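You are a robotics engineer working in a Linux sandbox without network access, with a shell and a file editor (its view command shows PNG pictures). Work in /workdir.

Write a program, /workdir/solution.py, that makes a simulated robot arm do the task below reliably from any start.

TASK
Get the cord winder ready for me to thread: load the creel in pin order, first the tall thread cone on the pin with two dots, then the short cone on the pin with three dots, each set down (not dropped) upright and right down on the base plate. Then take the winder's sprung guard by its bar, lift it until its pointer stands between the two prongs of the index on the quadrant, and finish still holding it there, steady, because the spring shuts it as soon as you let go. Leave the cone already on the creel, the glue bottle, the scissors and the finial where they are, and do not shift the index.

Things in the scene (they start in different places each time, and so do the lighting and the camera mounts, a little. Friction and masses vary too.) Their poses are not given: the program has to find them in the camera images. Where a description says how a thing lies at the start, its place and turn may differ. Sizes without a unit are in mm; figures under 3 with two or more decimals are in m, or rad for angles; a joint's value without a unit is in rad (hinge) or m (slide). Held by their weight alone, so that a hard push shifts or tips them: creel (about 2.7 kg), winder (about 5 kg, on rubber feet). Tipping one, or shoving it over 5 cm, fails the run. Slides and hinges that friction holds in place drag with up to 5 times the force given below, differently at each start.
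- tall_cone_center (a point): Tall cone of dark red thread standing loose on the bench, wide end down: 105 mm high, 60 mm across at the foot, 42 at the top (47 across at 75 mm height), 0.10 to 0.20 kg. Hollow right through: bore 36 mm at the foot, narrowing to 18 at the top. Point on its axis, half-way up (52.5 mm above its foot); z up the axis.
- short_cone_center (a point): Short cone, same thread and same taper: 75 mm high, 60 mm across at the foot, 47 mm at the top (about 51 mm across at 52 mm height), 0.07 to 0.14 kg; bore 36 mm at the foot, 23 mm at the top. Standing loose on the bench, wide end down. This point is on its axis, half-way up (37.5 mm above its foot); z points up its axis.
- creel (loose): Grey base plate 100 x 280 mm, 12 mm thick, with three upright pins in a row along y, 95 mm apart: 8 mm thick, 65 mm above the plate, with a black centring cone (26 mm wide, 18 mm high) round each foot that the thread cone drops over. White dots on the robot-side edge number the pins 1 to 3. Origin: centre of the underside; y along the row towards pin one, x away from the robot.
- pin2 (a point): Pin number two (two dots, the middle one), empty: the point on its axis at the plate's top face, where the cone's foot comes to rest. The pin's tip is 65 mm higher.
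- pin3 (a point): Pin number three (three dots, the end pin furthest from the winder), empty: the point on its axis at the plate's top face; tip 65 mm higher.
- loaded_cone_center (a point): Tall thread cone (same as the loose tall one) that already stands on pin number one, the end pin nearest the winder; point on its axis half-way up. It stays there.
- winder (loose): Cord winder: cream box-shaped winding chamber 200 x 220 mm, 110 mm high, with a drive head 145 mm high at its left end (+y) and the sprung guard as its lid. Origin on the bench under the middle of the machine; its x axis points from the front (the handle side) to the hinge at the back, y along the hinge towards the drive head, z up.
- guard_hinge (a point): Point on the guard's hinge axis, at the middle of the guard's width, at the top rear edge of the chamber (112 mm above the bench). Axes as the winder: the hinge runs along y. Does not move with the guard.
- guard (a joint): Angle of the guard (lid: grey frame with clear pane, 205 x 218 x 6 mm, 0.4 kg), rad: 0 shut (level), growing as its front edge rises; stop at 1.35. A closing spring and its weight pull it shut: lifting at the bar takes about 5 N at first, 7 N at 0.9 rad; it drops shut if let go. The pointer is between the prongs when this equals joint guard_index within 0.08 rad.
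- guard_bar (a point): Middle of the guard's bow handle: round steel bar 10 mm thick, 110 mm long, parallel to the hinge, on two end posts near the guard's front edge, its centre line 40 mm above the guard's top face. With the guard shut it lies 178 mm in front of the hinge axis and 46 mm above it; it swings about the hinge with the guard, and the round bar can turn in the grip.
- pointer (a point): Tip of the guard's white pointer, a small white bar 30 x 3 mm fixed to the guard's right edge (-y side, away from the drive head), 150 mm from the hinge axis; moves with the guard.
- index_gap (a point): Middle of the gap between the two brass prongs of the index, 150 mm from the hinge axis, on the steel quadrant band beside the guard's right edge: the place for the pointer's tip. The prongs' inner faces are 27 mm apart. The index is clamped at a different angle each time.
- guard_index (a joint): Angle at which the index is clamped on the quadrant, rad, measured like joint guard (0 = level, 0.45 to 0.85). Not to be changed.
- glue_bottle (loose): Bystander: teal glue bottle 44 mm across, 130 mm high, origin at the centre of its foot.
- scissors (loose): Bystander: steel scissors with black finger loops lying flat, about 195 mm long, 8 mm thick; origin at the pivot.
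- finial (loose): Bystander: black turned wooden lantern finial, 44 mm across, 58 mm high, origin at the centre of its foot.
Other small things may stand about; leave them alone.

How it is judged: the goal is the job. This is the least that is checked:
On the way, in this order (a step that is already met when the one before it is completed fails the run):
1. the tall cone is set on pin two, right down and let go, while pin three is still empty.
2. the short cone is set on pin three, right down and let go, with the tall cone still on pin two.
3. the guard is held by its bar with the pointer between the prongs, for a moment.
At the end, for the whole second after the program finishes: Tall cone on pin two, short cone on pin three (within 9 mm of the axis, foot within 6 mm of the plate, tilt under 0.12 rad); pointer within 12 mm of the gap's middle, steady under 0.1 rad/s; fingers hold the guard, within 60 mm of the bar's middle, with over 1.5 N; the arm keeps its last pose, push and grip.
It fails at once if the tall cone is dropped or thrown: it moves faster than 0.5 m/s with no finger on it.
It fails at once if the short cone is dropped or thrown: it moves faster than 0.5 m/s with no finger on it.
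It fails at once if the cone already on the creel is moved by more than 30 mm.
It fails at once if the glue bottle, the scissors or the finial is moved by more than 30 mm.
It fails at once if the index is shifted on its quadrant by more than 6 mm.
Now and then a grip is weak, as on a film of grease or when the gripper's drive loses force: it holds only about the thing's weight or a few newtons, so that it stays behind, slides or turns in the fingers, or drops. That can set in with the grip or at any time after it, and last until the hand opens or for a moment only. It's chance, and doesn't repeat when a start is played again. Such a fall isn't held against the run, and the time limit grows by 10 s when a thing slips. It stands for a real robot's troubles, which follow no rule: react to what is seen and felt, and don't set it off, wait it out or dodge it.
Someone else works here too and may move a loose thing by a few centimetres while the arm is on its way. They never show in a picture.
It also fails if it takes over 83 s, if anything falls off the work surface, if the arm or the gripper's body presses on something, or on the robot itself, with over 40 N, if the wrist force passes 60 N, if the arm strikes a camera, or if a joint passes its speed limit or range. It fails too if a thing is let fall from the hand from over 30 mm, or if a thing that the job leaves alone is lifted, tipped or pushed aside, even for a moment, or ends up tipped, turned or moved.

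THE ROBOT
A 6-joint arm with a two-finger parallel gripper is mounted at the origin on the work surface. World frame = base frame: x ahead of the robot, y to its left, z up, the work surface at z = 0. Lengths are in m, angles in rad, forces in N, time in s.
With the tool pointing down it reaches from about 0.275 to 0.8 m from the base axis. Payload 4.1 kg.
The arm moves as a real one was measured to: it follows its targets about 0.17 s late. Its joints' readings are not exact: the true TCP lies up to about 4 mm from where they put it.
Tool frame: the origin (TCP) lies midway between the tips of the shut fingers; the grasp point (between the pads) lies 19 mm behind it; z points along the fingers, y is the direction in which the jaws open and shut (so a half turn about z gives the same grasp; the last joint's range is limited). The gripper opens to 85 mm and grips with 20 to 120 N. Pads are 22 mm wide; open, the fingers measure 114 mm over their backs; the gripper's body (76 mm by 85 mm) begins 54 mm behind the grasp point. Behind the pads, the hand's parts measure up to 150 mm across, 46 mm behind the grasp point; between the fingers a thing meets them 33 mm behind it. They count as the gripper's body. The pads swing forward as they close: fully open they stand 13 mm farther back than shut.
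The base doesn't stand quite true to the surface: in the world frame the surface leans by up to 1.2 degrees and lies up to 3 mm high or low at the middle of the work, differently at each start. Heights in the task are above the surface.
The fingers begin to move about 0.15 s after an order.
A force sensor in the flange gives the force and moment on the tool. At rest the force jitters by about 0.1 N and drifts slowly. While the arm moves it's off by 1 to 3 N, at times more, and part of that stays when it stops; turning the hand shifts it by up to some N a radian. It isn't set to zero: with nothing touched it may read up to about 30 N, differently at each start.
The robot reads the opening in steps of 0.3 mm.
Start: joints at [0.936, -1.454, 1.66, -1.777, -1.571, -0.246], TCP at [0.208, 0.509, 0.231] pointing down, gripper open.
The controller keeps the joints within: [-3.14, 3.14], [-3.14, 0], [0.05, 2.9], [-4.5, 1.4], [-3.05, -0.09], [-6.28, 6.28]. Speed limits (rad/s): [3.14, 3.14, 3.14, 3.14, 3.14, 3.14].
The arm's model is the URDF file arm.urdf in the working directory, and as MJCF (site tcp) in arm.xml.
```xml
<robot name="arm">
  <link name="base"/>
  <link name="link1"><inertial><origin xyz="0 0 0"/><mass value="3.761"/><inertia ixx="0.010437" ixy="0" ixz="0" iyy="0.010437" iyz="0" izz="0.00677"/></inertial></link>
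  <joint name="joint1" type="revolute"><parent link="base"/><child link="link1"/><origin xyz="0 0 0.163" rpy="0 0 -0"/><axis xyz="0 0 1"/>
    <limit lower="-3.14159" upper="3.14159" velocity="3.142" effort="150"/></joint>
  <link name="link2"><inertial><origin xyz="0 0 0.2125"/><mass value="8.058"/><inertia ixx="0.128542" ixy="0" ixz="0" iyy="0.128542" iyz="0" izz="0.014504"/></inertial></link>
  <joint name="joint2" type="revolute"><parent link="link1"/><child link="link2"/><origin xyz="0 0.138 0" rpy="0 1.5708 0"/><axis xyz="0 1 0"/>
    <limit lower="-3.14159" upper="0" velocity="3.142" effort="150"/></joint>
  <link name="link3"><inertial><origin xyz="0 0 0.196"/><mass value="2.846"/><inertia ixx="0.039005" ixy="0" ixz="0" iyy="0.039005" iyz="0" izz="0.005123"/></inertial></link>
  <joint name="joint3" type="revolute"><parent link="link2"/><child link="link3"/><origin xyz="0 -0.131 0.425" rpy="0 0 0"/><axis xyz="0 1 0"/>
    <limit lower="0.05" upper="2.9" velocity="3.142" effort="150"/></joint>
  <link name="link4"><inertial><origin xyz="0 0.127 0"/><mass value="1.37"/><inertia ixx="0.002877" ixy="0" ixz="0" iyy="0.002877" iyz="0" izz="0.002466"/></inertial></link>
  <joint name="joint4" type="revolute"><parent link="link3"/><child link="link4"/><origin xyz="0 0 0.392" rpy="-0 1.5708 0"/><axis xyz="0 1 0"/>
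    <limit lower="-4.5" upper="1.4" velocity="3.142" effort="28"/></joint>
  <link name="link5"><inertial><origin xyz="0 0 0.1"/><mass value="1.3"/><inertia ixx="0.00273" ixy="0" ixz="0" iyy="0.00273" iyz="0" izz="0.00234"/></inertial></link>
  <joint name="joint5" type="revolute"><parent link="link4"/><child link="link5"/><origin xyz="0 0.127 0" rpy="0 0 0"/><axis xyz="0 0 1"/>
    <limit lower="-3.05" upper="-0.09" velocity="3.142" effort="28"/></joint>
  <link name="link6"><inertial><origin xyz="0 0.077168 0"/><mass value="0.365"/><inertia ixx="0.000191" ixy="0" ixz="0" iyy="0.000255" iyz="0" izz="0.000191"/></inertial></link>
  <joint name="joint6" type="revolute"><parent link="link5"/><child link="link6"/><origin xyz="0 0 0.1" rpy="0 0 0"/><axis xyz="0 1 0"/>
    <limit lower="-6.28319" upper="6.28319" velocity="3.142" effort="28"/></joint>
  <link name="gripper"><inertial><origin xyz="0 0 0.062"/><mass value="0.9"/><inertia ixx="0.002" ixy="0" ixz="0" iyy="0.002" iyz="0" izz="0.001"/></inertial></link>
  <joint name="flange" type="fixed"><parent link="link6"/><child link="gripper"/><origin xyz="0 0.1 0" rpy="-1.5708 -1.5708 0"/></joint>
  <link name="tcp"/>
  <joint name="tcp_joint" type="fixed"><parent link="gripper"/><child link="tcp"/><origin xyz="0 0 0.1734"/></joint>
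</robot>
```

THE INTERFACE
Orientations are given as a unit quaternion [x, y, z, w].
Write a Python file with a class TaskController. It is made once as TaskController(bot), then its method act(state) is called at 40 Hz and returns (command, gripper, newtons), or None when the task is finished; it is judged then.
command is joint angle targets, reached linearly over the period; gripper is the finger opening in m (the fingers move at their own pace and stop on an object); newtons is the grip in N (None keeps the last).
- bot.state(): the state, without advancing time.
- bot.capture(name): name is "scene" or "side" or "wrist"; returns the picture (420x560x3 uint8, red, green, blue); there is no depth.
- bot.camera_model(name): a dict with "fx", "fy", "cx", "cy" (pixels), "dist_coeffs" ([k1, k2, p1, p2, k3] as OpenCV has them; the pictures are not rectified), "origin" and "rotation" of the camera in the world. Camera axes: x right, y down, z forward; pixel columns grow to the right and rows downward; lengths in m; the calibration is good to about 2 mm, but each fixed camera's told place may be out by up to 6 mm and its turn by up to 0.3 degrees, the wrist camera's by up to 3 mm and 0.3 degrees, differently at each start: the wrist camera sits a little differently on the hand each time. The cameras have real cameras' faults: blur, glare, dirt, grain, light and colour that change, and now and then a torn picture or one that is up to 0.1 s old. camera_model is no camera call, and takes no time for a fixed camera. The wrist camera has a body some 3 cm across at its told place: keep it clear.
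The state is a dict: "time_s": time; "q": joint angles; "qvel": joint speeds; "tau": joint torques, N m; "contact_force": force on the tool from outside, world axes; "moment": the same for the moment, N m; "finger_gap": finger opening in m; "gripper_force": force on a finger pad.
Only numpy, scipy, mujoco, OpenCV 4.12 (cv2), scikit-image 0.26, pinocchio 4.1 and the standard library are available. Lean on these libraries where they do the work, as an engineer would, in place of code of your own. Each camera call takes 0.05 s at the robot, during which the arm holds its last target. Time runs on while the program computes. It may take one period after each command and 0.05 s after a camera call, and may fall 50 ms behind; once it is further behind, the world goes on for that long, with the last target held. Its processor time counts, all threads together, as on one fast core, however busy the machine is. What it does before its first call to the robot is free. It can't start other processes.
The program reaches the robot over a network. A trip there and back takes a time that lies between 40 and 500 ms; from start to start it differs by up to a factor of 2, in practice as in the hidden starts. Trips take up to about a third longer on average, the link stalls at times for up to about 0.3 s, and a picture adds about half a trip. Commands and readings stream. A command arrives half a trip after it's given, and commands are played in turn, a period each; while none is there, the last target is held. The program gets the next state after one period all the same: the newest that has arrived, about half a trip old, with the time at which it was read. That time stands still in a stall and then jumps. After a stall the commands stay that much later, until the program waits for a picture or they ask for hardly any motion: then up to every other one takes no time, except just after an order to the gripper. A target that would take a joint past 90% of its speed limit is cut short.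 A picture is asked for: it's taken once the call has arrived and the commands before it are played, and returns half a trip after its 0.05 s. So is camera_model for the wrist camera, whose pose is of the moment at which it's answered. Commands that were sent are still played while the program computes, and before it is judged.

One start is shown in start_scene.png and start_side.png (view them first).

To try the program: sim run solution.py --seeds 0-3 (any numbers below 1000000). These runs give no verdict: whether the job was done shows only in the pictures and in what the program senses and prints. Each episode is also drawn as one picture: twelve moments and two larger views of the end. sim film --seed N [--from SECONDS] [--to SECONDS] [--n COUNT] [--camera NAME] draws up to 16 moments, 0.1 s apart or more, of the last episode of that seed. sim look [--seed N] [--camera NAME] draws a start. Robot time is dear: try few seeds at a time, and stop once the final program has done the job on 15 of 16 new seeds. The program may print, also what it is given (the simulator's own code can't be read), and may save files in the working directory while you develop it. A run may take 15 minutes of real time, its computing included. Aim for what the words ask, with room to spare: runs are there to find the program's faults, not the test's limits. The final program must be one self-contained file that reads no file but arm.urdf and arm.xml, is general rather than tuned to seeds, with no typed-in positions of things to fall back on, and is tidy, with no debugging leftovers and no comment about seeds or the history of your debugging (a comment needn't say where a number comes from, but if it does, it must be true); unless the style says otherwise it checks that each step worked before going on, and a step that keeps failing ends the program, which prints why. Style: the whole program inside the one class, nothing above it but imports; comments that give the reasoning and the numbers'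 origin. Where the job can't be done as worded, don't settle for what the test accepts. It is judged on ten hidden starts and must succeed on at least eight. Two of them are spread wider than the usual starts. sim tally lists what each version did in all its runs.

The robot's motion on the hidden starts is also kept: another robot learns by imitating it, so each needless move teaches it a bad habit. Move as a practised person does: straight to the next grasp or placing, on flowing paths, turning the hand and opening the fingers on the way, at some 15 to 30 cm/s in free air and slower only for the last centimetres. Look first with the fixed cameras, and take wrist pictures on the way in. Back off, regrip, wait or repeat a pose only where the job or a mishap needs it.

View /workdir/start_scene.png

View /workdir/start_side.png

```bash
cd /workdir; ls -la; cat arm.xml; sim --help; sim run --help; sim look --help; sim film --help; nproc; python -V
```

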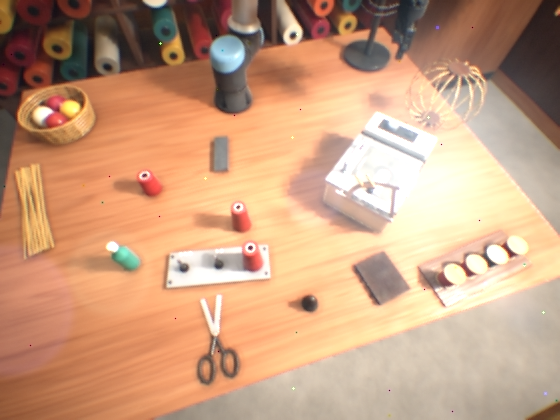

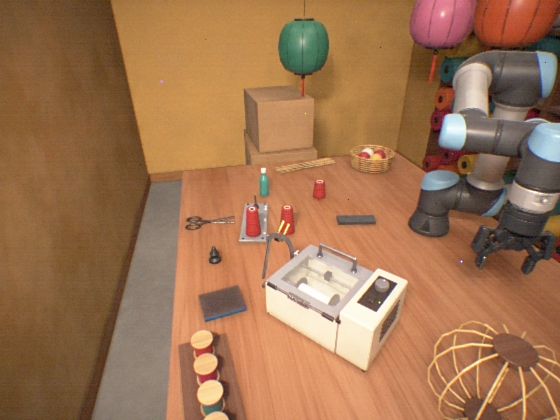

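```text
total 636
drwxr-xr-x  3 agent agent   4096 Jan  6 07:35 .
drwxr-xr-x 23 root  root    4096 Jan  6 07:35 ..
-rw-r--r--  1 agent agent   2853 Jan  1  1970 arm.urdf
-rw-r--r--  1 agent agent   1908 Jan  1  1970 arm.xml
drwxr-xr-x  2 agent agent   4096 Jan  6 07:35 pics
-rw-r--r--  1 agent agent 281422 Jan  1  1970 start_scene.png
-rw-r--r--  1 agent agent 344324 Jan  1  1970 start_side.png
<mujoco model="arm">
  <compiler angle="radian" eulerseq="XYZ"/>
  <worldbody>
    <body name="link1" pos="0 0 0.163" euler="0 0 -0">
      <joint name="joint1" axis="0 0 1" range="-3.14159 3.14159" armature="2.92"/>
      <inertial pos="0 0 0" mass="3.761" fullinertia="0.010437 0.010437 0.00677 0 0 0"/>
      <body name="link2" pos="0 0.138 0" euler="0 1.5708 0">
        <joint name="joint2" axis="0 1 0" range="-3.14159 0" armature="2.92"/>
        <inertial pos="0 0 0.2125" mass="8.058" fullinertia="0.128542 0.128542 0.014504 0 0 0"/>
        <body name="link3" pos="0 -0.131 0.425" euler="0 0 0">
          <joint name="joint3" axis="0 1 0" range="0.05 2.9" armature="2.59"/>
          <inertial pos="0 0 0.196" mass="2.846" fullinertia="0.039005 0.039005 0.005123 0 0 0"/>
          <body name="link4" pos="0 0 0.392" euler="-0 1.5708 0">
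            <joint name="joint4" axis="0 1 0" range="-4.5 1.4" armature="0.302"/>
            <inertial pos="0 0.127 0" mass="1.37" fullinertia="0.002877 0.002877 0.002466 0 0 0"/>
            <body name="link5" pos="0 0.127 0" euler="0 0 0">
              <joint name="joint5" axis="0 0 1" range="-3.05 -0.09" armature="0.297"/>
              <inertial pos="0 0 0.1" mass="1.3" fullinertia="0.00273 0.00273 0.00234 0 0 0"/>
              <body name="link6" pos="0 0 0.1" euler="0 0 0">
                <joint name="joint6" axis="0 1 0" range="-6.28319 6.28319" armature="0.292"/>
                <inertial pos="0 0.077168 0" mass="0.365" fullinertia="0.000191 0.000255 0.000191 0 0 0"/>
                <body name="gripper" pos="0 0.1 0" euler="-1.5708 -1.5708 0">
                  <inertial pos="0 0 0.062" mass="0.9" diaginertia="0.002 0.002 0.001"/>
                  <site name="tcp" pos="0 0 0.1734"/>
                </body>
              </body>
            </body>
          </body>
        </body>
      </body>
    </body>
  </worldbody>
</mujoco>usage: sim [-h] {run,look,film,tally} ...

positional arguments:
  {run,look,film,tally}

options:
  -h, --help            show this help message and exit
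usage: sim run [-h] [--seeds SEEDS] [--film] program

positional arguments:
  program

options:
  -h, --help     show this help message and exit
  --seeds SEEDS
  --film
usage: sim look [-h] [--seed SEED] [--camera CAMERA]

options:
  -h, --help       show this help message and exit
  --seed SEED
  --camera CAMERA
usage: sim film [-h] [--seed SEED] [--from START] [--to STOP] [--n N]
                [--camera CAMERA]

options:
  -h, --help       show this help message and exit
  --seed SEED
  --from START
  --to STOP
  --n N
  --camera CAMERA
4
Python 3.13.15
```

```bash
cd /workdir; for s in 1 2; do sim look --seed $s; done; sim look --seed 1 --camera wrist; ls pics; sim tally
```

```text
picture: /workdir/pics/look_1.png
picture: /workdir/pics/look_2.png
picture: /workdir/pics/look_3.png
look_1.png
look_2.png
look_3.png
no runs yet
```

View /workdir/pics/look_1.png

View /workdir/pics/look_3.png

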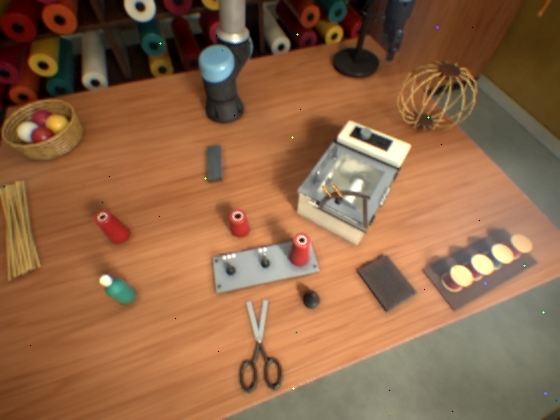

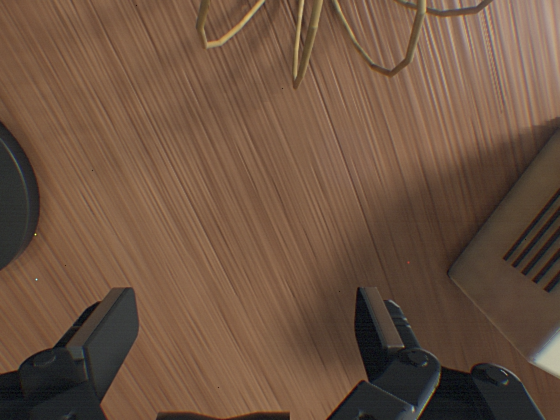

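```bash
cd /workdir; mkdir -p dev data; cat > dev/probe.py <<'E'
import numpy as np, pickle, time, os
class TaskController:
    def __init__(s,bot):
        s.bot=bot; s.n=0
    def act(s,st):
        b=s.bot
        d={'st':st}
        for c in ['scene','side','wrist']:
            t0=b.state()['time_s']
            d[c]=[b.capture(c) for _ in range(2 if c!='wrist' else 1)]
            t1=b.state()['time_s']
            d[c+'_m']=b.camera_model(c)
            print(c,t0,t1,b.state()['time_s'],d[c+'_m'])
        print(st)
        k=len([f for f in os.listdir('/workdir/data') if f.startswith('p')])
        pickle.dump(d,open(f'/workdir/data/p{k}.pkl','wb'))
        return None
E
sim run dev/probe.py --seeds 0-1; ls data
```

```text
seed 0: ran (2.23 s)
  peaks (forces smoothed over 0.04 s; joint_speed as a share of its limit): {'wrist_N': 0.02, 'joint_speed': 0.0}
  printed:
    scene 0.0 0.2667 0.2667 {'fx': 298.06, 'fy': 297.255, 'cx': 276.90125, 'cy': 203.38375, 'dist_coeffs': array([ 0.057, -0.05 ,  0.   ,  0.   ,  0.   ]), 'origin': array([ 0.95902796, -0.11733835,  0.8251989 ]), 'rotation': array([ 0.76681599,  0.58323713, -0.15614526, -0.2178218 ])}
    side 0.2667 0.6333 0.6333 {'fx': 342.83375, 'fy': 342.37875, 'cx': 279.4825, 'cy': 208.345, 'dist_coeffs': array([-0.05131,  0.06301, -0.00028,  0.00131, -0.0217 ]), 'origin': array([0.80014936, 0.96385051, 0.70878923]), 'rotation': array([ 0.08454315,  0.8589104 , -0.50130835, -0.06176832])}
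    wrist 0.6333 0.8083 0.8833 {'fx': 381.73333333333335, 'fy': 383.3783333333334, 'cx': 279.5, 'cy': 209.5, 'dist_coeffs': array([-0.05181,  0.055  ,  0.     ,  0.     ,  0.     ]), 'origin': array([0.25088584, 0.5788324 , 0.37341282]), 'rotation': array([ 0.96816584, -0.19083794, -0.0320503 ,  0.15877208])}
    {'time_s': 0.0, 'q': array([ 0.93588 , -1.453512,  1.660032, -1.777296, -1.5708  , -0.246156]), 'qvel': array([ 0.00038788, -0.00031035, -0.00071468, -0.00092459,  0.00010918,
           -0.00034106]), 'tau': array([-5.13528772e-02, -2.82366174e+01, -2.26632183e+01, -2.52335501e+00,
           -1.32401344e-02,  4.89618971e-03]), 'contact_force': array([ 2.52601109,  4.56506243, -7.6279844 ]), 'moment': array([ 0.10926209, -0.14396278, -0.04945012]), 'gripper_force': 0.0, 'finger_gap': 0.085365}
seed 1: ran (2.13 s)
  peaks (forces smoothed over 0.04 s; joint_speed as a share of its limit): {'wrist_N': 0.04, 'joint_speed': 0.0}
  printed:
    scene 0.0 0.275 0.275 {'fx': 298.06, 'fy': 297.255, 'cx': 276.90125, 'cy': 203.38375, 'dist_coeffs': array([ 0.057, -0.05 ,  0.   ,  0.   ,  0.   ]), 'origin': array([ 0.97490972, -0.13095737,  0.78056626]), 'rotation': array([ 0.78194176,  0.55152548, -0.16822443, -0.23682751])}
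    side 0.275 0.5667 0.5667 {'fx': 342.83375, 'fy': 342.37875, 'cx': 279.4825, 'cy': 208.345, 'dist_coeffs': array([-0.05131,  0.06301, -0.00028,  0.00131, -0.0217 ]), 'origin': array([0.81084982, 0.98712662, 0.70586423]), 'rotation': array([ 0.1013237 ,  0.85520775, -0.50501337, -0.05757362])}
    wrist 0.5667 0.7333 0.8 {'fx': 381.73333333333335, 'fy': 383.3783333333334, 'cx': 279.5, 'cy': 209.5, 'dist_coeffs': array([-0.05181,  0.055  ,  0.     ,  0.     ,  0.     ]), 'origin': array([0.25088418, 0.57883289, 0.37340817]), 'rotation': array([ 0.96816584, -0.190838  , -0.03205025,  0.15877202])}
    {'time_s': 0.0, 'q': array([ 0.935904, -1.453488,  1.660008, -1.77732 , -1.570788, -0.246084]), 'qvel': array([-2.41532781e-04,  1.90381935e-04, -1.47099702e-03,  6.38304132e-04,
           -2.39785115e-05,  6.24402780e-04]), 'tau': array([-5.29271375e-01, -2.74874789e+01, -2.27660986e+01, -2.55271707e+00,
           -9.05518017e-03,  1.14644366e-02]), 'contact_force': array([ 0.59971274, -4.55872399, -1.97255636]), 'moment': array([-0.04374138,  0.02085899, -0.05351861]), 'gripper_force': 0.0, 'finger_gap': 0.085365}
2 run
p0.pkl
p1.pkl
```

```bash
cd /workdir; sim run dev/probe.py --seeds 2-11 | grep -E "^seed|^    (scene|side)" | cut -c1-60; cat > dev/m.py <<'E'
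import pickle,cv2,numpy as np
D=[pickle.load(open(f'data/p{k}.pkl','rb')) for k in range(12)]
for c in ['scene','side']:
    ims=[d[c][0][:,:,::-1] for d in D]
    cv2.imwrite(f'pics/m_{c}.png',np.vstack([np.hstack(ims[i*3:i*3+3]) for i in range(4)]))
E
python dev/m.py
```

View /workdir/pics/m_scene.png

View /workdir/pics/m_side.png

```text
seed 2: ran (2.11 s)
    scene 0.0 0.3417 0.3417 {'fx': 298.06, 'fy': 297.255, 'c
    side 0.3417 0.5917 0.5917 {'fx': 342.83375, 'fy': 342.37
seed 3: ran (2.13 s)
    scene 0.0 0.2667 0.2667 {'fx': 298.06, 'fy': 297.255, 'c
    side 0.2667 0.575 0.575 {'fx': 342.83375, 'fy': 342.3787
seed 4: ran (1.96 s)
    scene 0.0 0.2167 0.2167 {'fx': 298.06, 'fy': 297.255, 'c
    side 0.2167 0.4583 0.4583 {'fx': 342.83375, 'fy': 342.37
seed 5: ran (2.37 s)
    scene 0.0 0.4833 0.4833 {'fx': 298.06, 'fy': 297.255, 'c
    side 0.4833 0.8 0.8 {'fx': 342.83375, 'fy': 342.37875, '
seed 6: ran (2.14 s)
    scene 0.0 0.275 0.275 {'fx': 298.06, 'fy': 297.255, 'cx'
    side 0.275 0.575 0.575 {'fx': 342.83375, 'fy': 342.37875
seed 7: ran (2.0 s)
    scene 0.0 0.225 0.225 {'fx': 298.06, 'fy': 297.255, 'cx'
    side 0.225 0.4917 0.4917 {'fx': 342.83375, 'fy': 342.378
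seed 8: ran (2.02 s)
    scene 0.0 0.25 0.25 {'fx': 298.06, 'fy': 297.255, 'cx': 
    side 0.25 0.5167 0.5167 {'fx': 342.83375, 'fy': 342.3787
seed 9: ran (2.16 s)
    scene 0.0 0.275 0.275 {'fx': 298.06, 'fy': 297.255, 'cx'
    side 0.275 0.6 0.6 {'fx': 342.83375, 'fy': 342.37875, 'c
seed 10: ran (2.13 s)
    scene 0.0 0.2583 0.2583 {'fx': 298.06, 'fy': 297.255, 'c
    side 0.2583 0.5667 0.5667 {'fx': 342.83375, 'fy': 342.37
seed 11: ran (1.97 s)
    scene 0.0 0.2167 0.2167 {'fx': 298.06, 'fy': 297.255, 'c
    side 0.2167 0.4667 0.4667 {'fx': 342.83375, 'fy': 342.37
```

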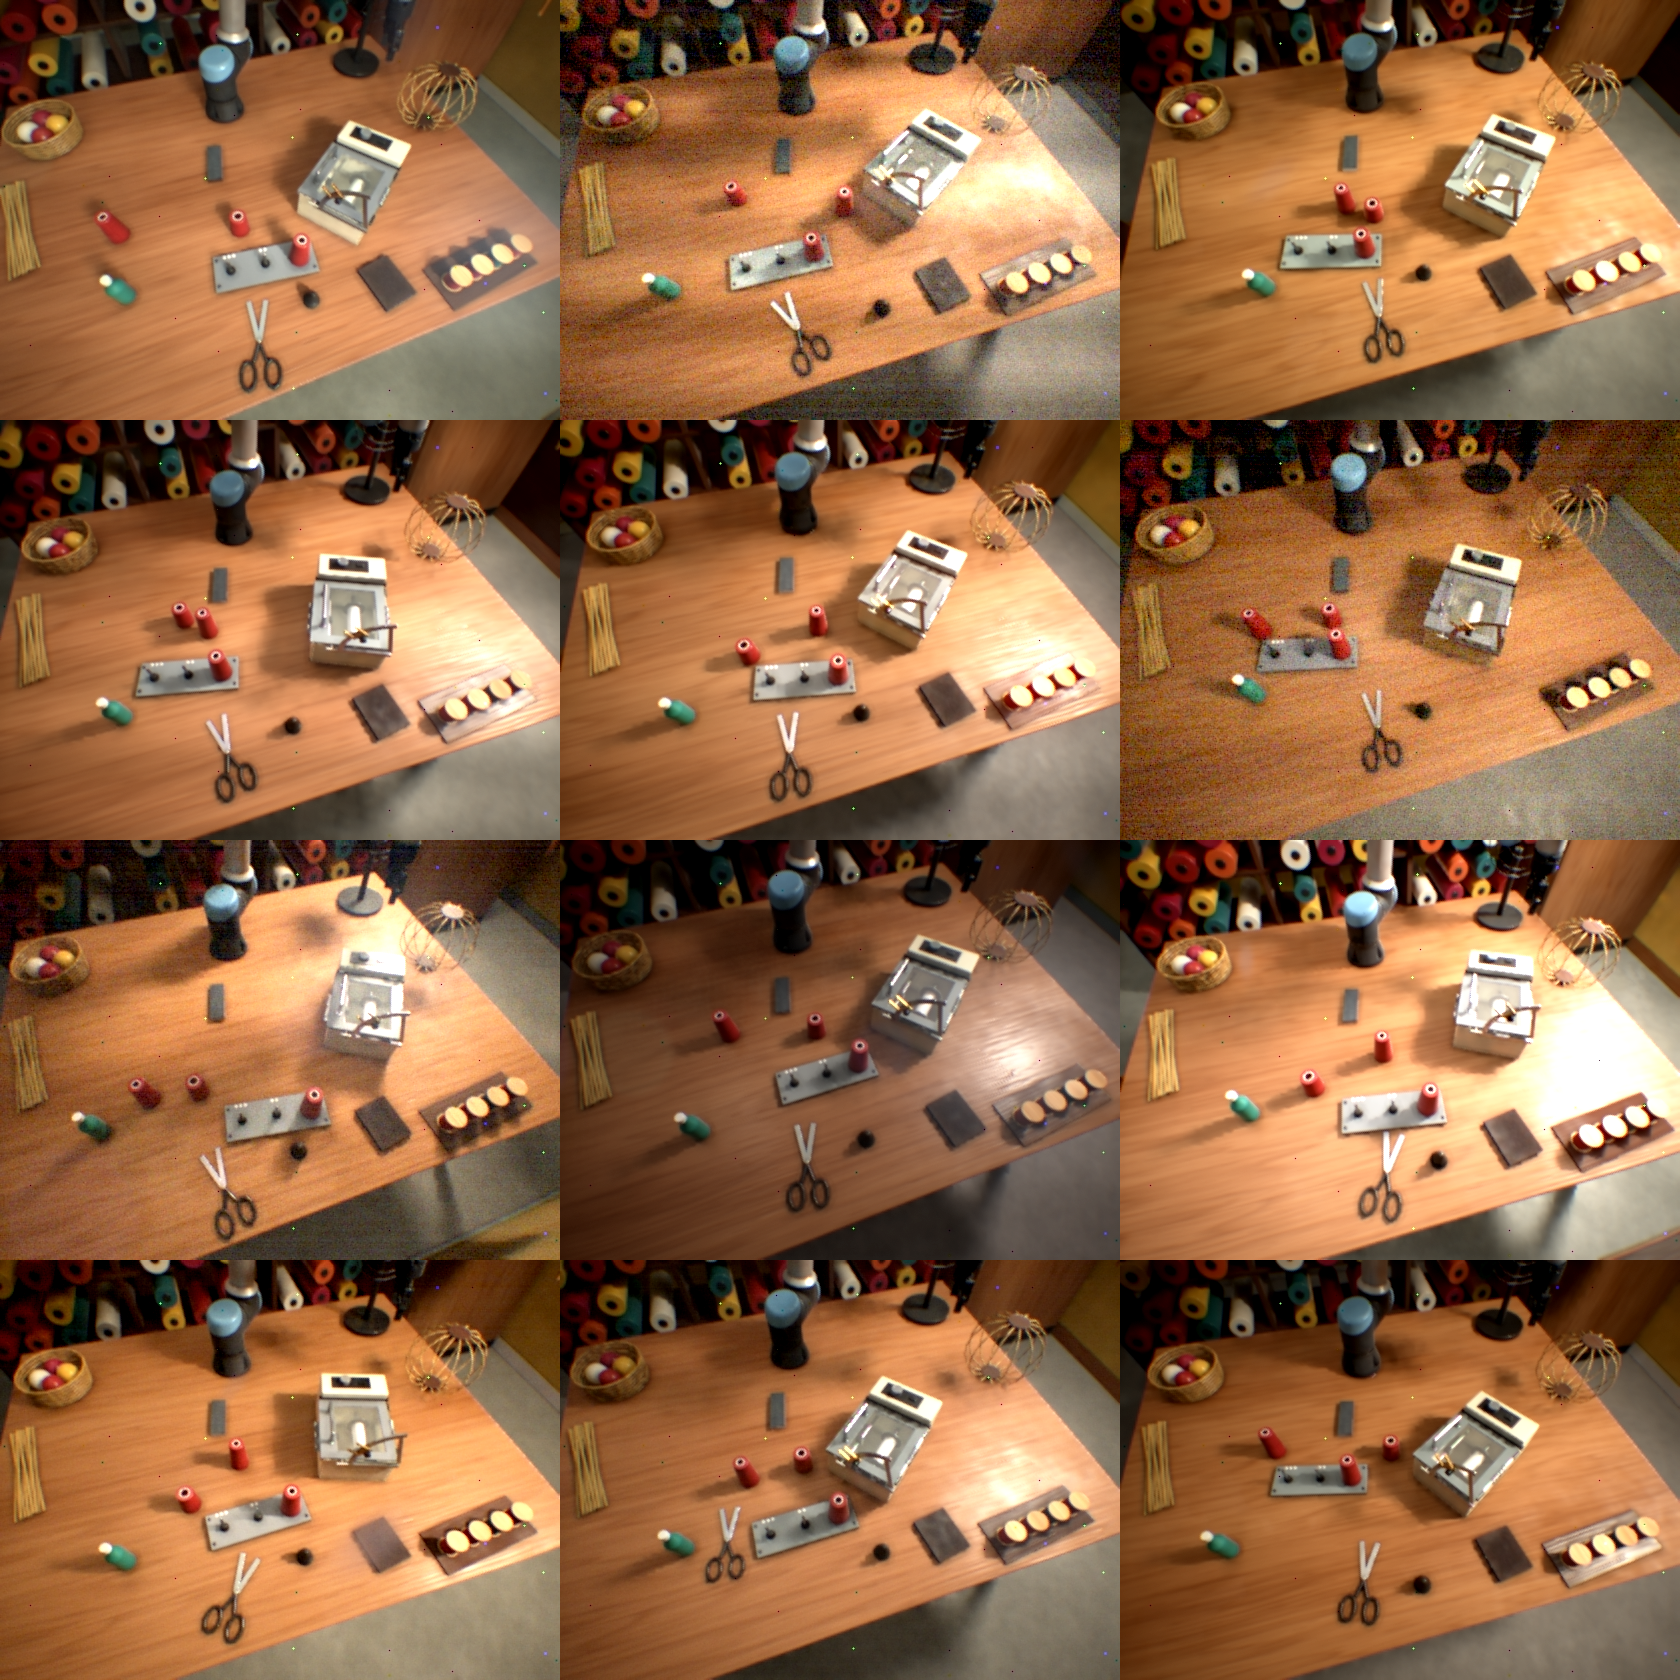

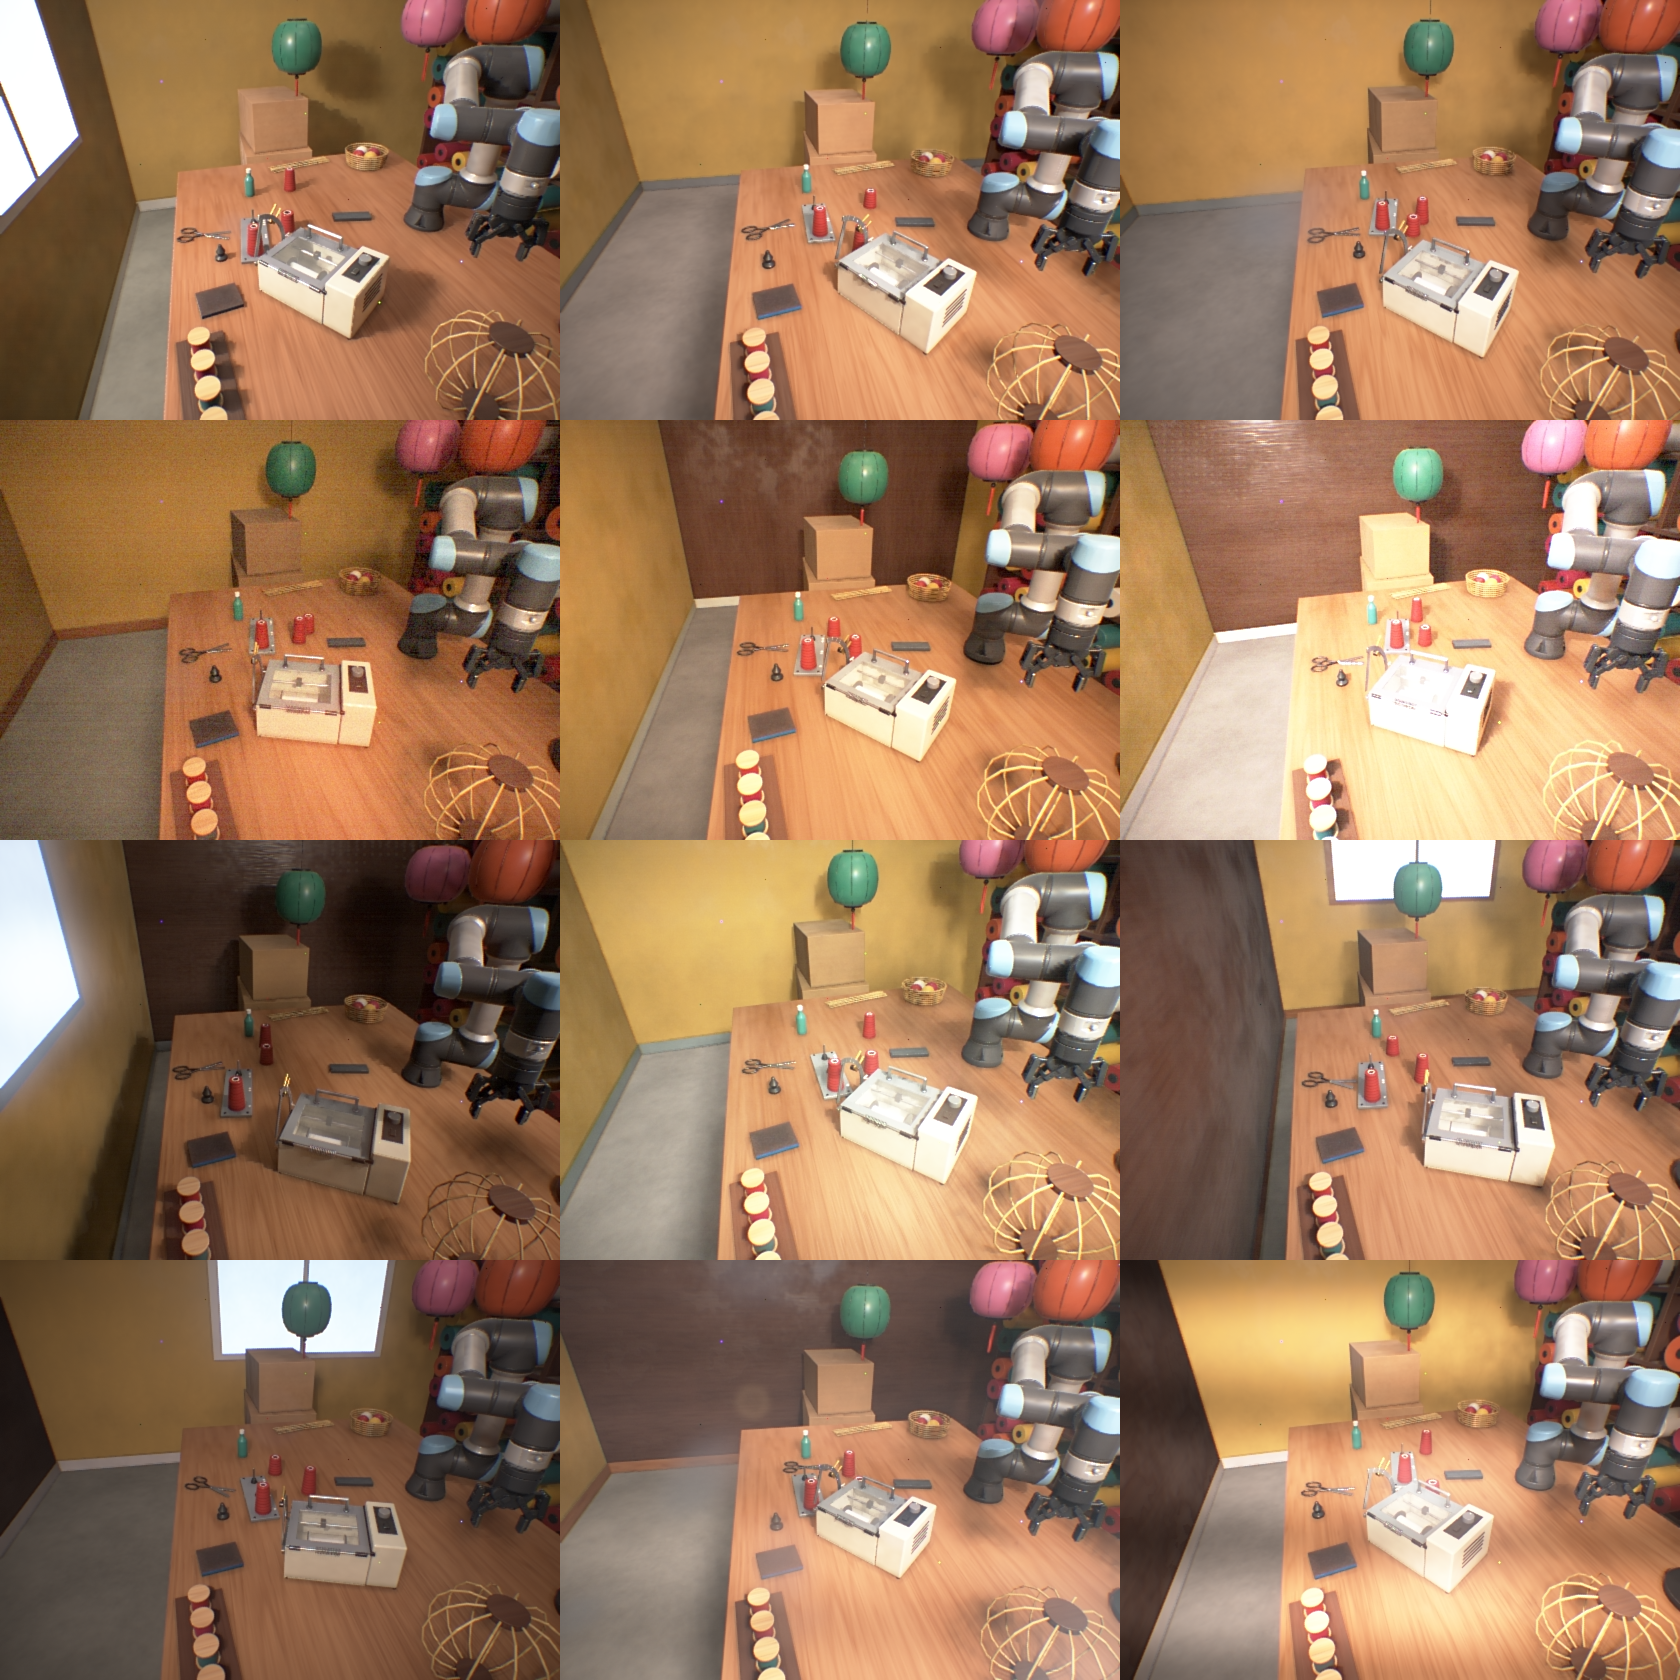

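```bash
cd /workdir; cat > dev/m.py <<'E'
import pickle,cv2,numpy as np
D=[pickle.load(open(f'data/p{k}.pkl','rb')) for k in range(12)]
def z(im,x,y,w,h,f): return cv2.resize(im[y:y+h,x:x+w,::-1],None,fx=f,fy=f,interpolation=cv2.INTER_CUBIC)
a=[z(D[k]['scene'][0],270,100,160,150,5) for k in (0,3)]
b=[z(D[k]['side'][0],245,200,160,150,5) for k in (0,9)]
cv2.imwrite('pics/z.png',np.vstack([np.hstack(a),np.hstack(b)]))
E
python dev/m.py
```

View /workdir/pics/z.png

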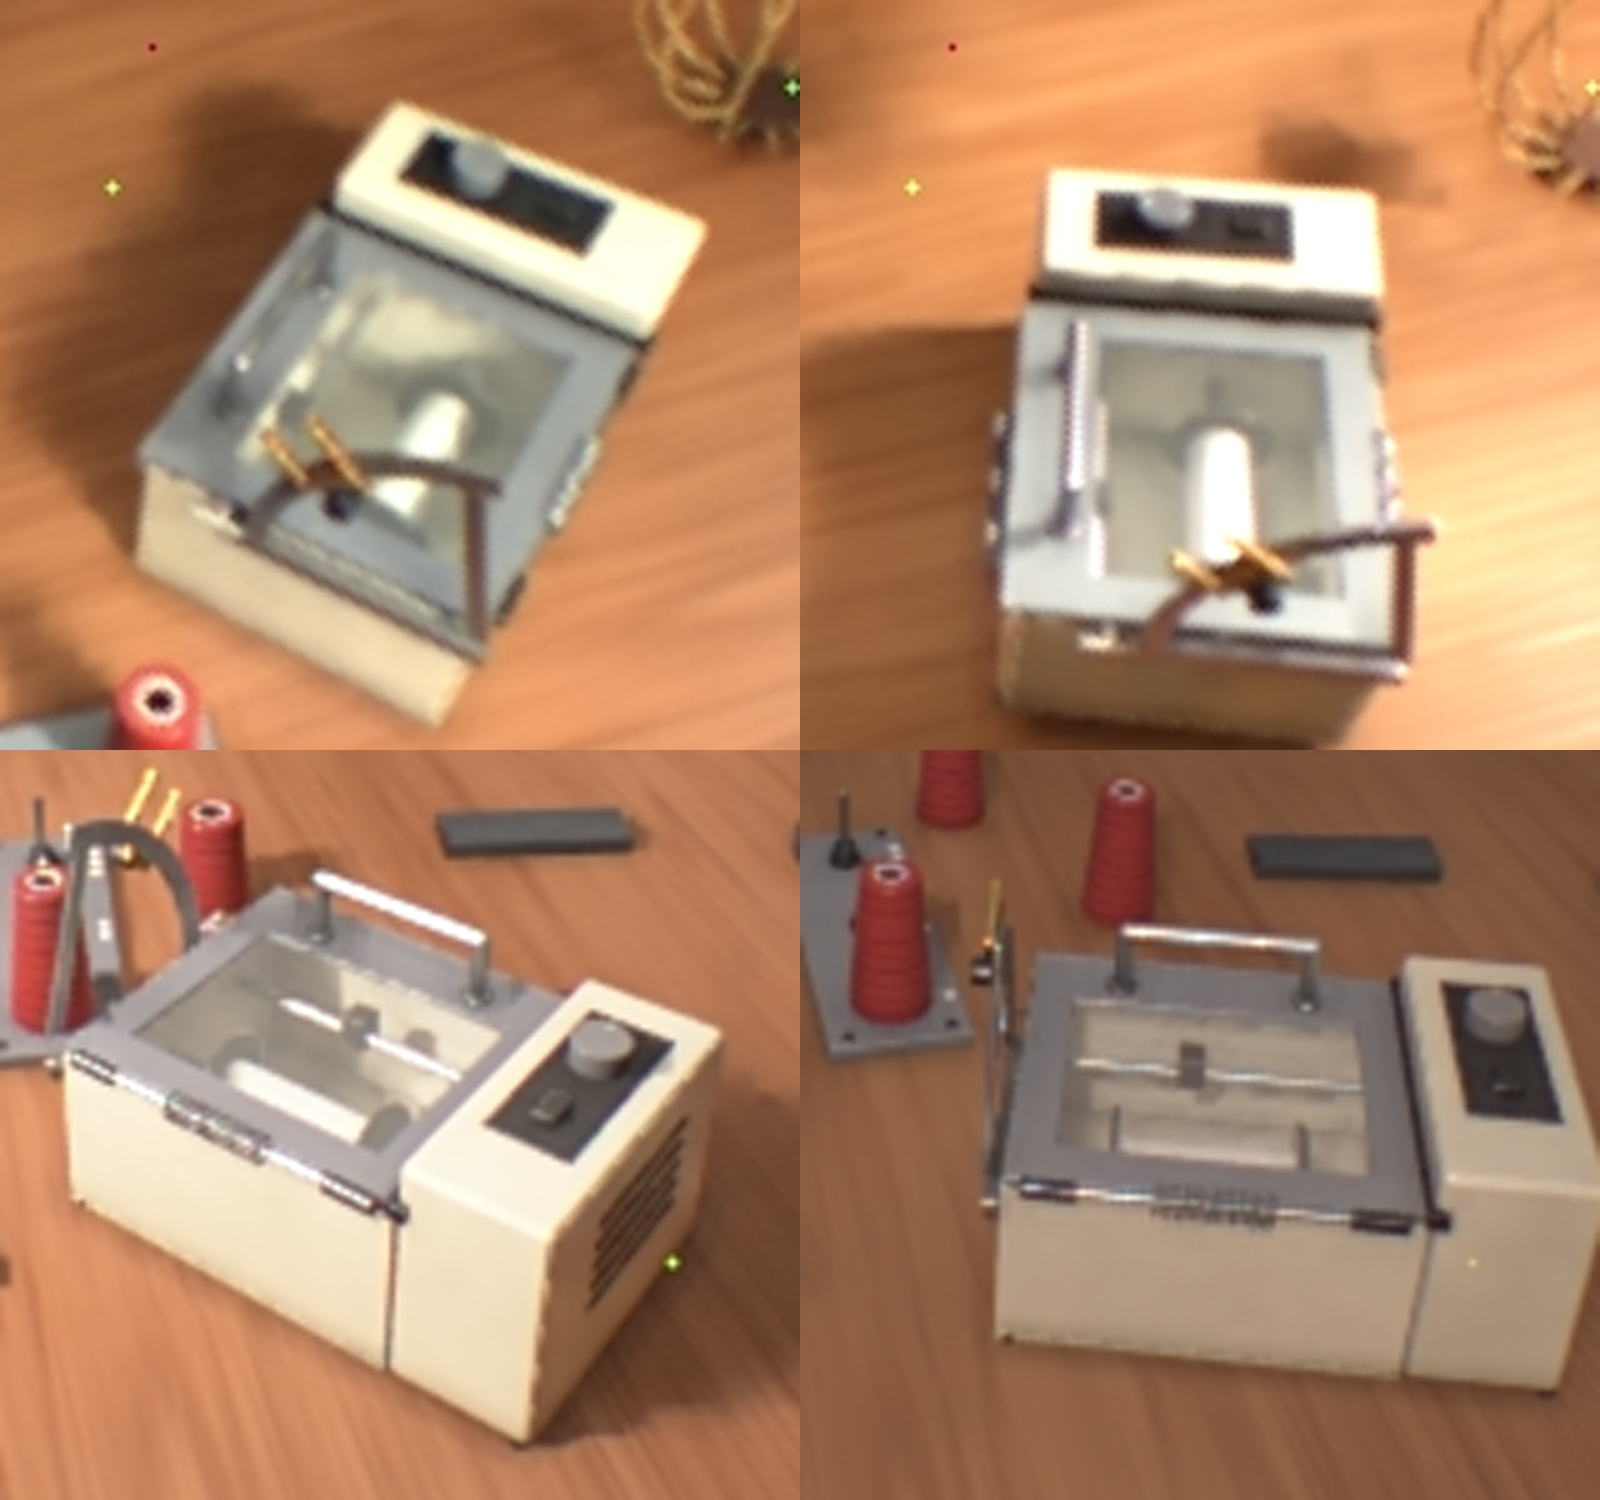

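```bash
cd /workdir; cat > dev/u.py <<'E'
import pickle,cv2,numpy as np,mujoco
from scipy.spatial.transform import Rotation as Rot
np.set_printoptions(precision=4,suppress=True,linewidth=150)
def cam(m):
    return dict(K=np.array([[m['fx'],0,m['cx']],[0,m['fy'],m['cy']],[0,0,1]]),d=np.array(m['dist_coeffs']),o=np.array(m['origin']),R=Rot.from_quat(m['rotation']).as_matrix())
def ray(c,uv):
    p=cv2.undistortPoints(np.array(uv,float).reshape(-1,1,2),c['K'],c['d']).reshape(-1,2)
    return np.c_[p,np.ones(len(p))]@c['R'].T
def back(c,uv,z):
    r=ray(c,uv); return c['o']+r*((z-c['o'][2])/r[:,2])[:,None]
def proj(c,P):
    return cv2.projectPoints((np.array(P,float).reshape(-1,3)-c['o'])@c['R'],np.zeros(3),np.zeros(3),c['K'],c['d'])[0].reshape(-1,2)
M=mujoco.MjModel.from_xml_path('/workdir/arm.xml');Dt=mujoco.MjData(M)
def fk(q):
    Dt.qpos[:]=q;mujoco.mj_kinematics(M,Dt);return Dt.site_xpos[0].copy(),Dt.site_xmat[0].reshape(3,3).copy()
E
cat > dev/a.py <<'E'
from u import *
d=pickle.load(open('data/p0.pkl','rb'))
c=cam(d['scene_m']);print(c['o'])
print('cones',back(c,[[103,216],[302,240]],.105),back(c,[[238,215]],.075))
print('pins',back(c,[[231,270],[265,263]],.02))
print('guard',back(c,[[298,190],[333,142],[398,170],[365,229]],.118))
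p,R=fk(d['st']['q']);w=cam(d['wrist_m']);print(p,R);print(R.T@(w['o']-p),R.T@w['R'])
E
PYTHONPATH=dev python dev/a.py
```

```text
Traceback (most recent call last):
  File "/workdir/dev/a.py", line 1, in <module>
    from u import *
  File "/workdir/dev/u.py", line 1, in <module>
    import pickle,cv2,numpy as np,mujoco
ModuleNotFoundError: No module named 'cv2'
```

```bash
cd /workdir; echo $PYTHONPATH; python dev/a.py
```

```text
[ 0.9749 -0.131   0.7806]
cones [[ 0.4331 -0.4233  0.105 ]
 [ 0.6747  0.0415  0.105 ]] [[ 0.5302 -0.0887  0.075 ]]
pins [[ 0.6556 -0.1486  0.02  ]
 [ 0.6674 -0.0572  0.02  ]]
guard [[0.5346 0.086  0.118 ]
 [0.3999 0.256  0.118 ]
 [0.5649 0.3815 0.118 ]
 [0.7047 0.199  0.118 ]]
[0.2085 0.5089 0.2313] [[ 0.3791  0.9254 -0.    ]
 [ 0.9254 -0.3791  0.    ]
 [-0.     -0.     -1.    ]]
[ 0.0807  0.0128 -0.1421] [[-0.0007 -0.9475 -0.3197]
 [ 1.     -0.0002 -0.0016]
 [ 0.0015 -0.3197  0.9475]]
```

```bash
cd /workdir; cat > dev/survey.py <<'E'
import numpy as np, pickle, mujoco
from scipy.spatial.transform import Rotation as Rot
class TaskController:
    def __init__(s,bot):
        s.M=mujoco.MjModel.from_xml_path('arm.xml');s.D=mujoco.MjData(s.M)
        s.bot=bot; s.g=s.run(); s.log=[]
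    def fk(s,q):
        s.D.qpos[:]=q;mujoco.mj_kinematics(s.M,s.D);return s.D.site_xpos[0].copy(),s.D.site_xmat[0].reshape(3,3).copy()
    def ik(s,p,R,q):
        q=q.copy();J=np.zeros((6,6))
        for i in range(5):
            a,B=s.fk(q);mujoco.mj_comPos(s.M,s.D);mujoco.mj_jacSite(s.M,s.D,J[:3],J[3:],0)
            q+=np.linalg.solve(J,np.r_[p-a,Rot.from_matrix(R@B.T).as_rotvec()])
        return q
    def Rm(s,phi,tilt): return (Rot.from_euler('z',phi)*Rot.from_euler('x',np.pi)*Rot.from_euler('y',tilt)).as_matrix()
    def go(s,p,phi,tilt=0,gap=.085):
        a=s.cur;b=np.r_[p,phi,tilt];T=max(1,np.linalg.norm((b-a)[:3])/.22,abs(b[3]-a[3])/1.2)
        n=int(T*40)
        for i in range(1,n+1+18):
            u=min(1,i/n);u=u*u*u*(10-15*u+6*u*u);c=a+(b-a)*u
            s.q=s.ik(c[:3],s.Rm(c[3],c[4]),s.q);yield s.q,gap,20
        s.cur=b
    def shot(s):
        im=s.bot.capture('wrist');s.out['w'].append((im,s.bot.camera_model('wrist'),s.bot.state()))
    def run(s):
        s.out={'w':[]}
        for c in('scene','side'): s.out[c]=[s.bot.capture(c)];s.out[c+'_m']=s.bot.camera_model(c)
        s.q=s.st['q'].copy();p,R=s.fk(s.q);s.cur=np.r_[p,np.arctan2(R[1,0],R[0,0]),0];s.shot()
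        y=.61;ex=np.array([np.cos(y),np.sin(y),0]);ey=np.array([-ex[1],ex[0],0]);c=np.array([.55,.23,0]);Z=np.array([0,0,1.])
        yield from s.go([.3,.45,.34],y+1.57)
        for p,phi,t in [(c+.06*ey+.33*Z,y+1.57,0),(c-.078*ex+.24*Z,y+1.57,0),(c+.33*Z,y,0),(c+.33*Z,y-1.57,0),(c-.078*ex+.31*Z,y-1.57,0),(c-.078*ex-.15*ey+.32*Z,y-1.57,0),(c-.2*ey+.31*Z,y-1.57,-.5),(c-.24*ey+.24*Z,y-1.57,-.8),
              (np.array([.66,-.06,.25]),-1.45,0),(np.array([.66,-.08,.17]),-1.45,0),(np.array([.53,-.09,.17]),-1.45,0),(np.array([.433,-.42,.2]),-1.45,0)]:
            yield from s.go(p,phi,t);s.shot()
        yield from s.go([.433,-.42,.2],-1.45,0,0.0);s.shot()
        s.out['log']=s.log
        pickle.dump(s.out,open('/workdir/data/survey.pkl','wb'))
    def act(s,st):
        s.st=st;r=next(s.g,None)
        if r:s.log.append((st,r[0].copy()))
        return r
E
sim run dev/survey.py --seeds 1; cat > dev/a.py <<'E'
from u import *
d=pickle.load(open('data/survey.pkl','rb'))
ims=[w[0][:,:,::-1] for w in d['w']][1:13]
cv2.imwrite('pics/z.png',np.vstack([np.hstack(ims[i*3:i*3+3]) for i in range(4)]))
E
python dev/a.py
```

View /workdir/pics/z.png

```text
seed 1: ran (26.55 s)
  peaks (forces smoothed over 0.04 s; joint_speed as a share of its limit): {'wrist_N': 1.16, 'joint_speed': 0.71}
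seed 1 drawn, picture: /workdir/pics/film_13_1.png
1 run
```

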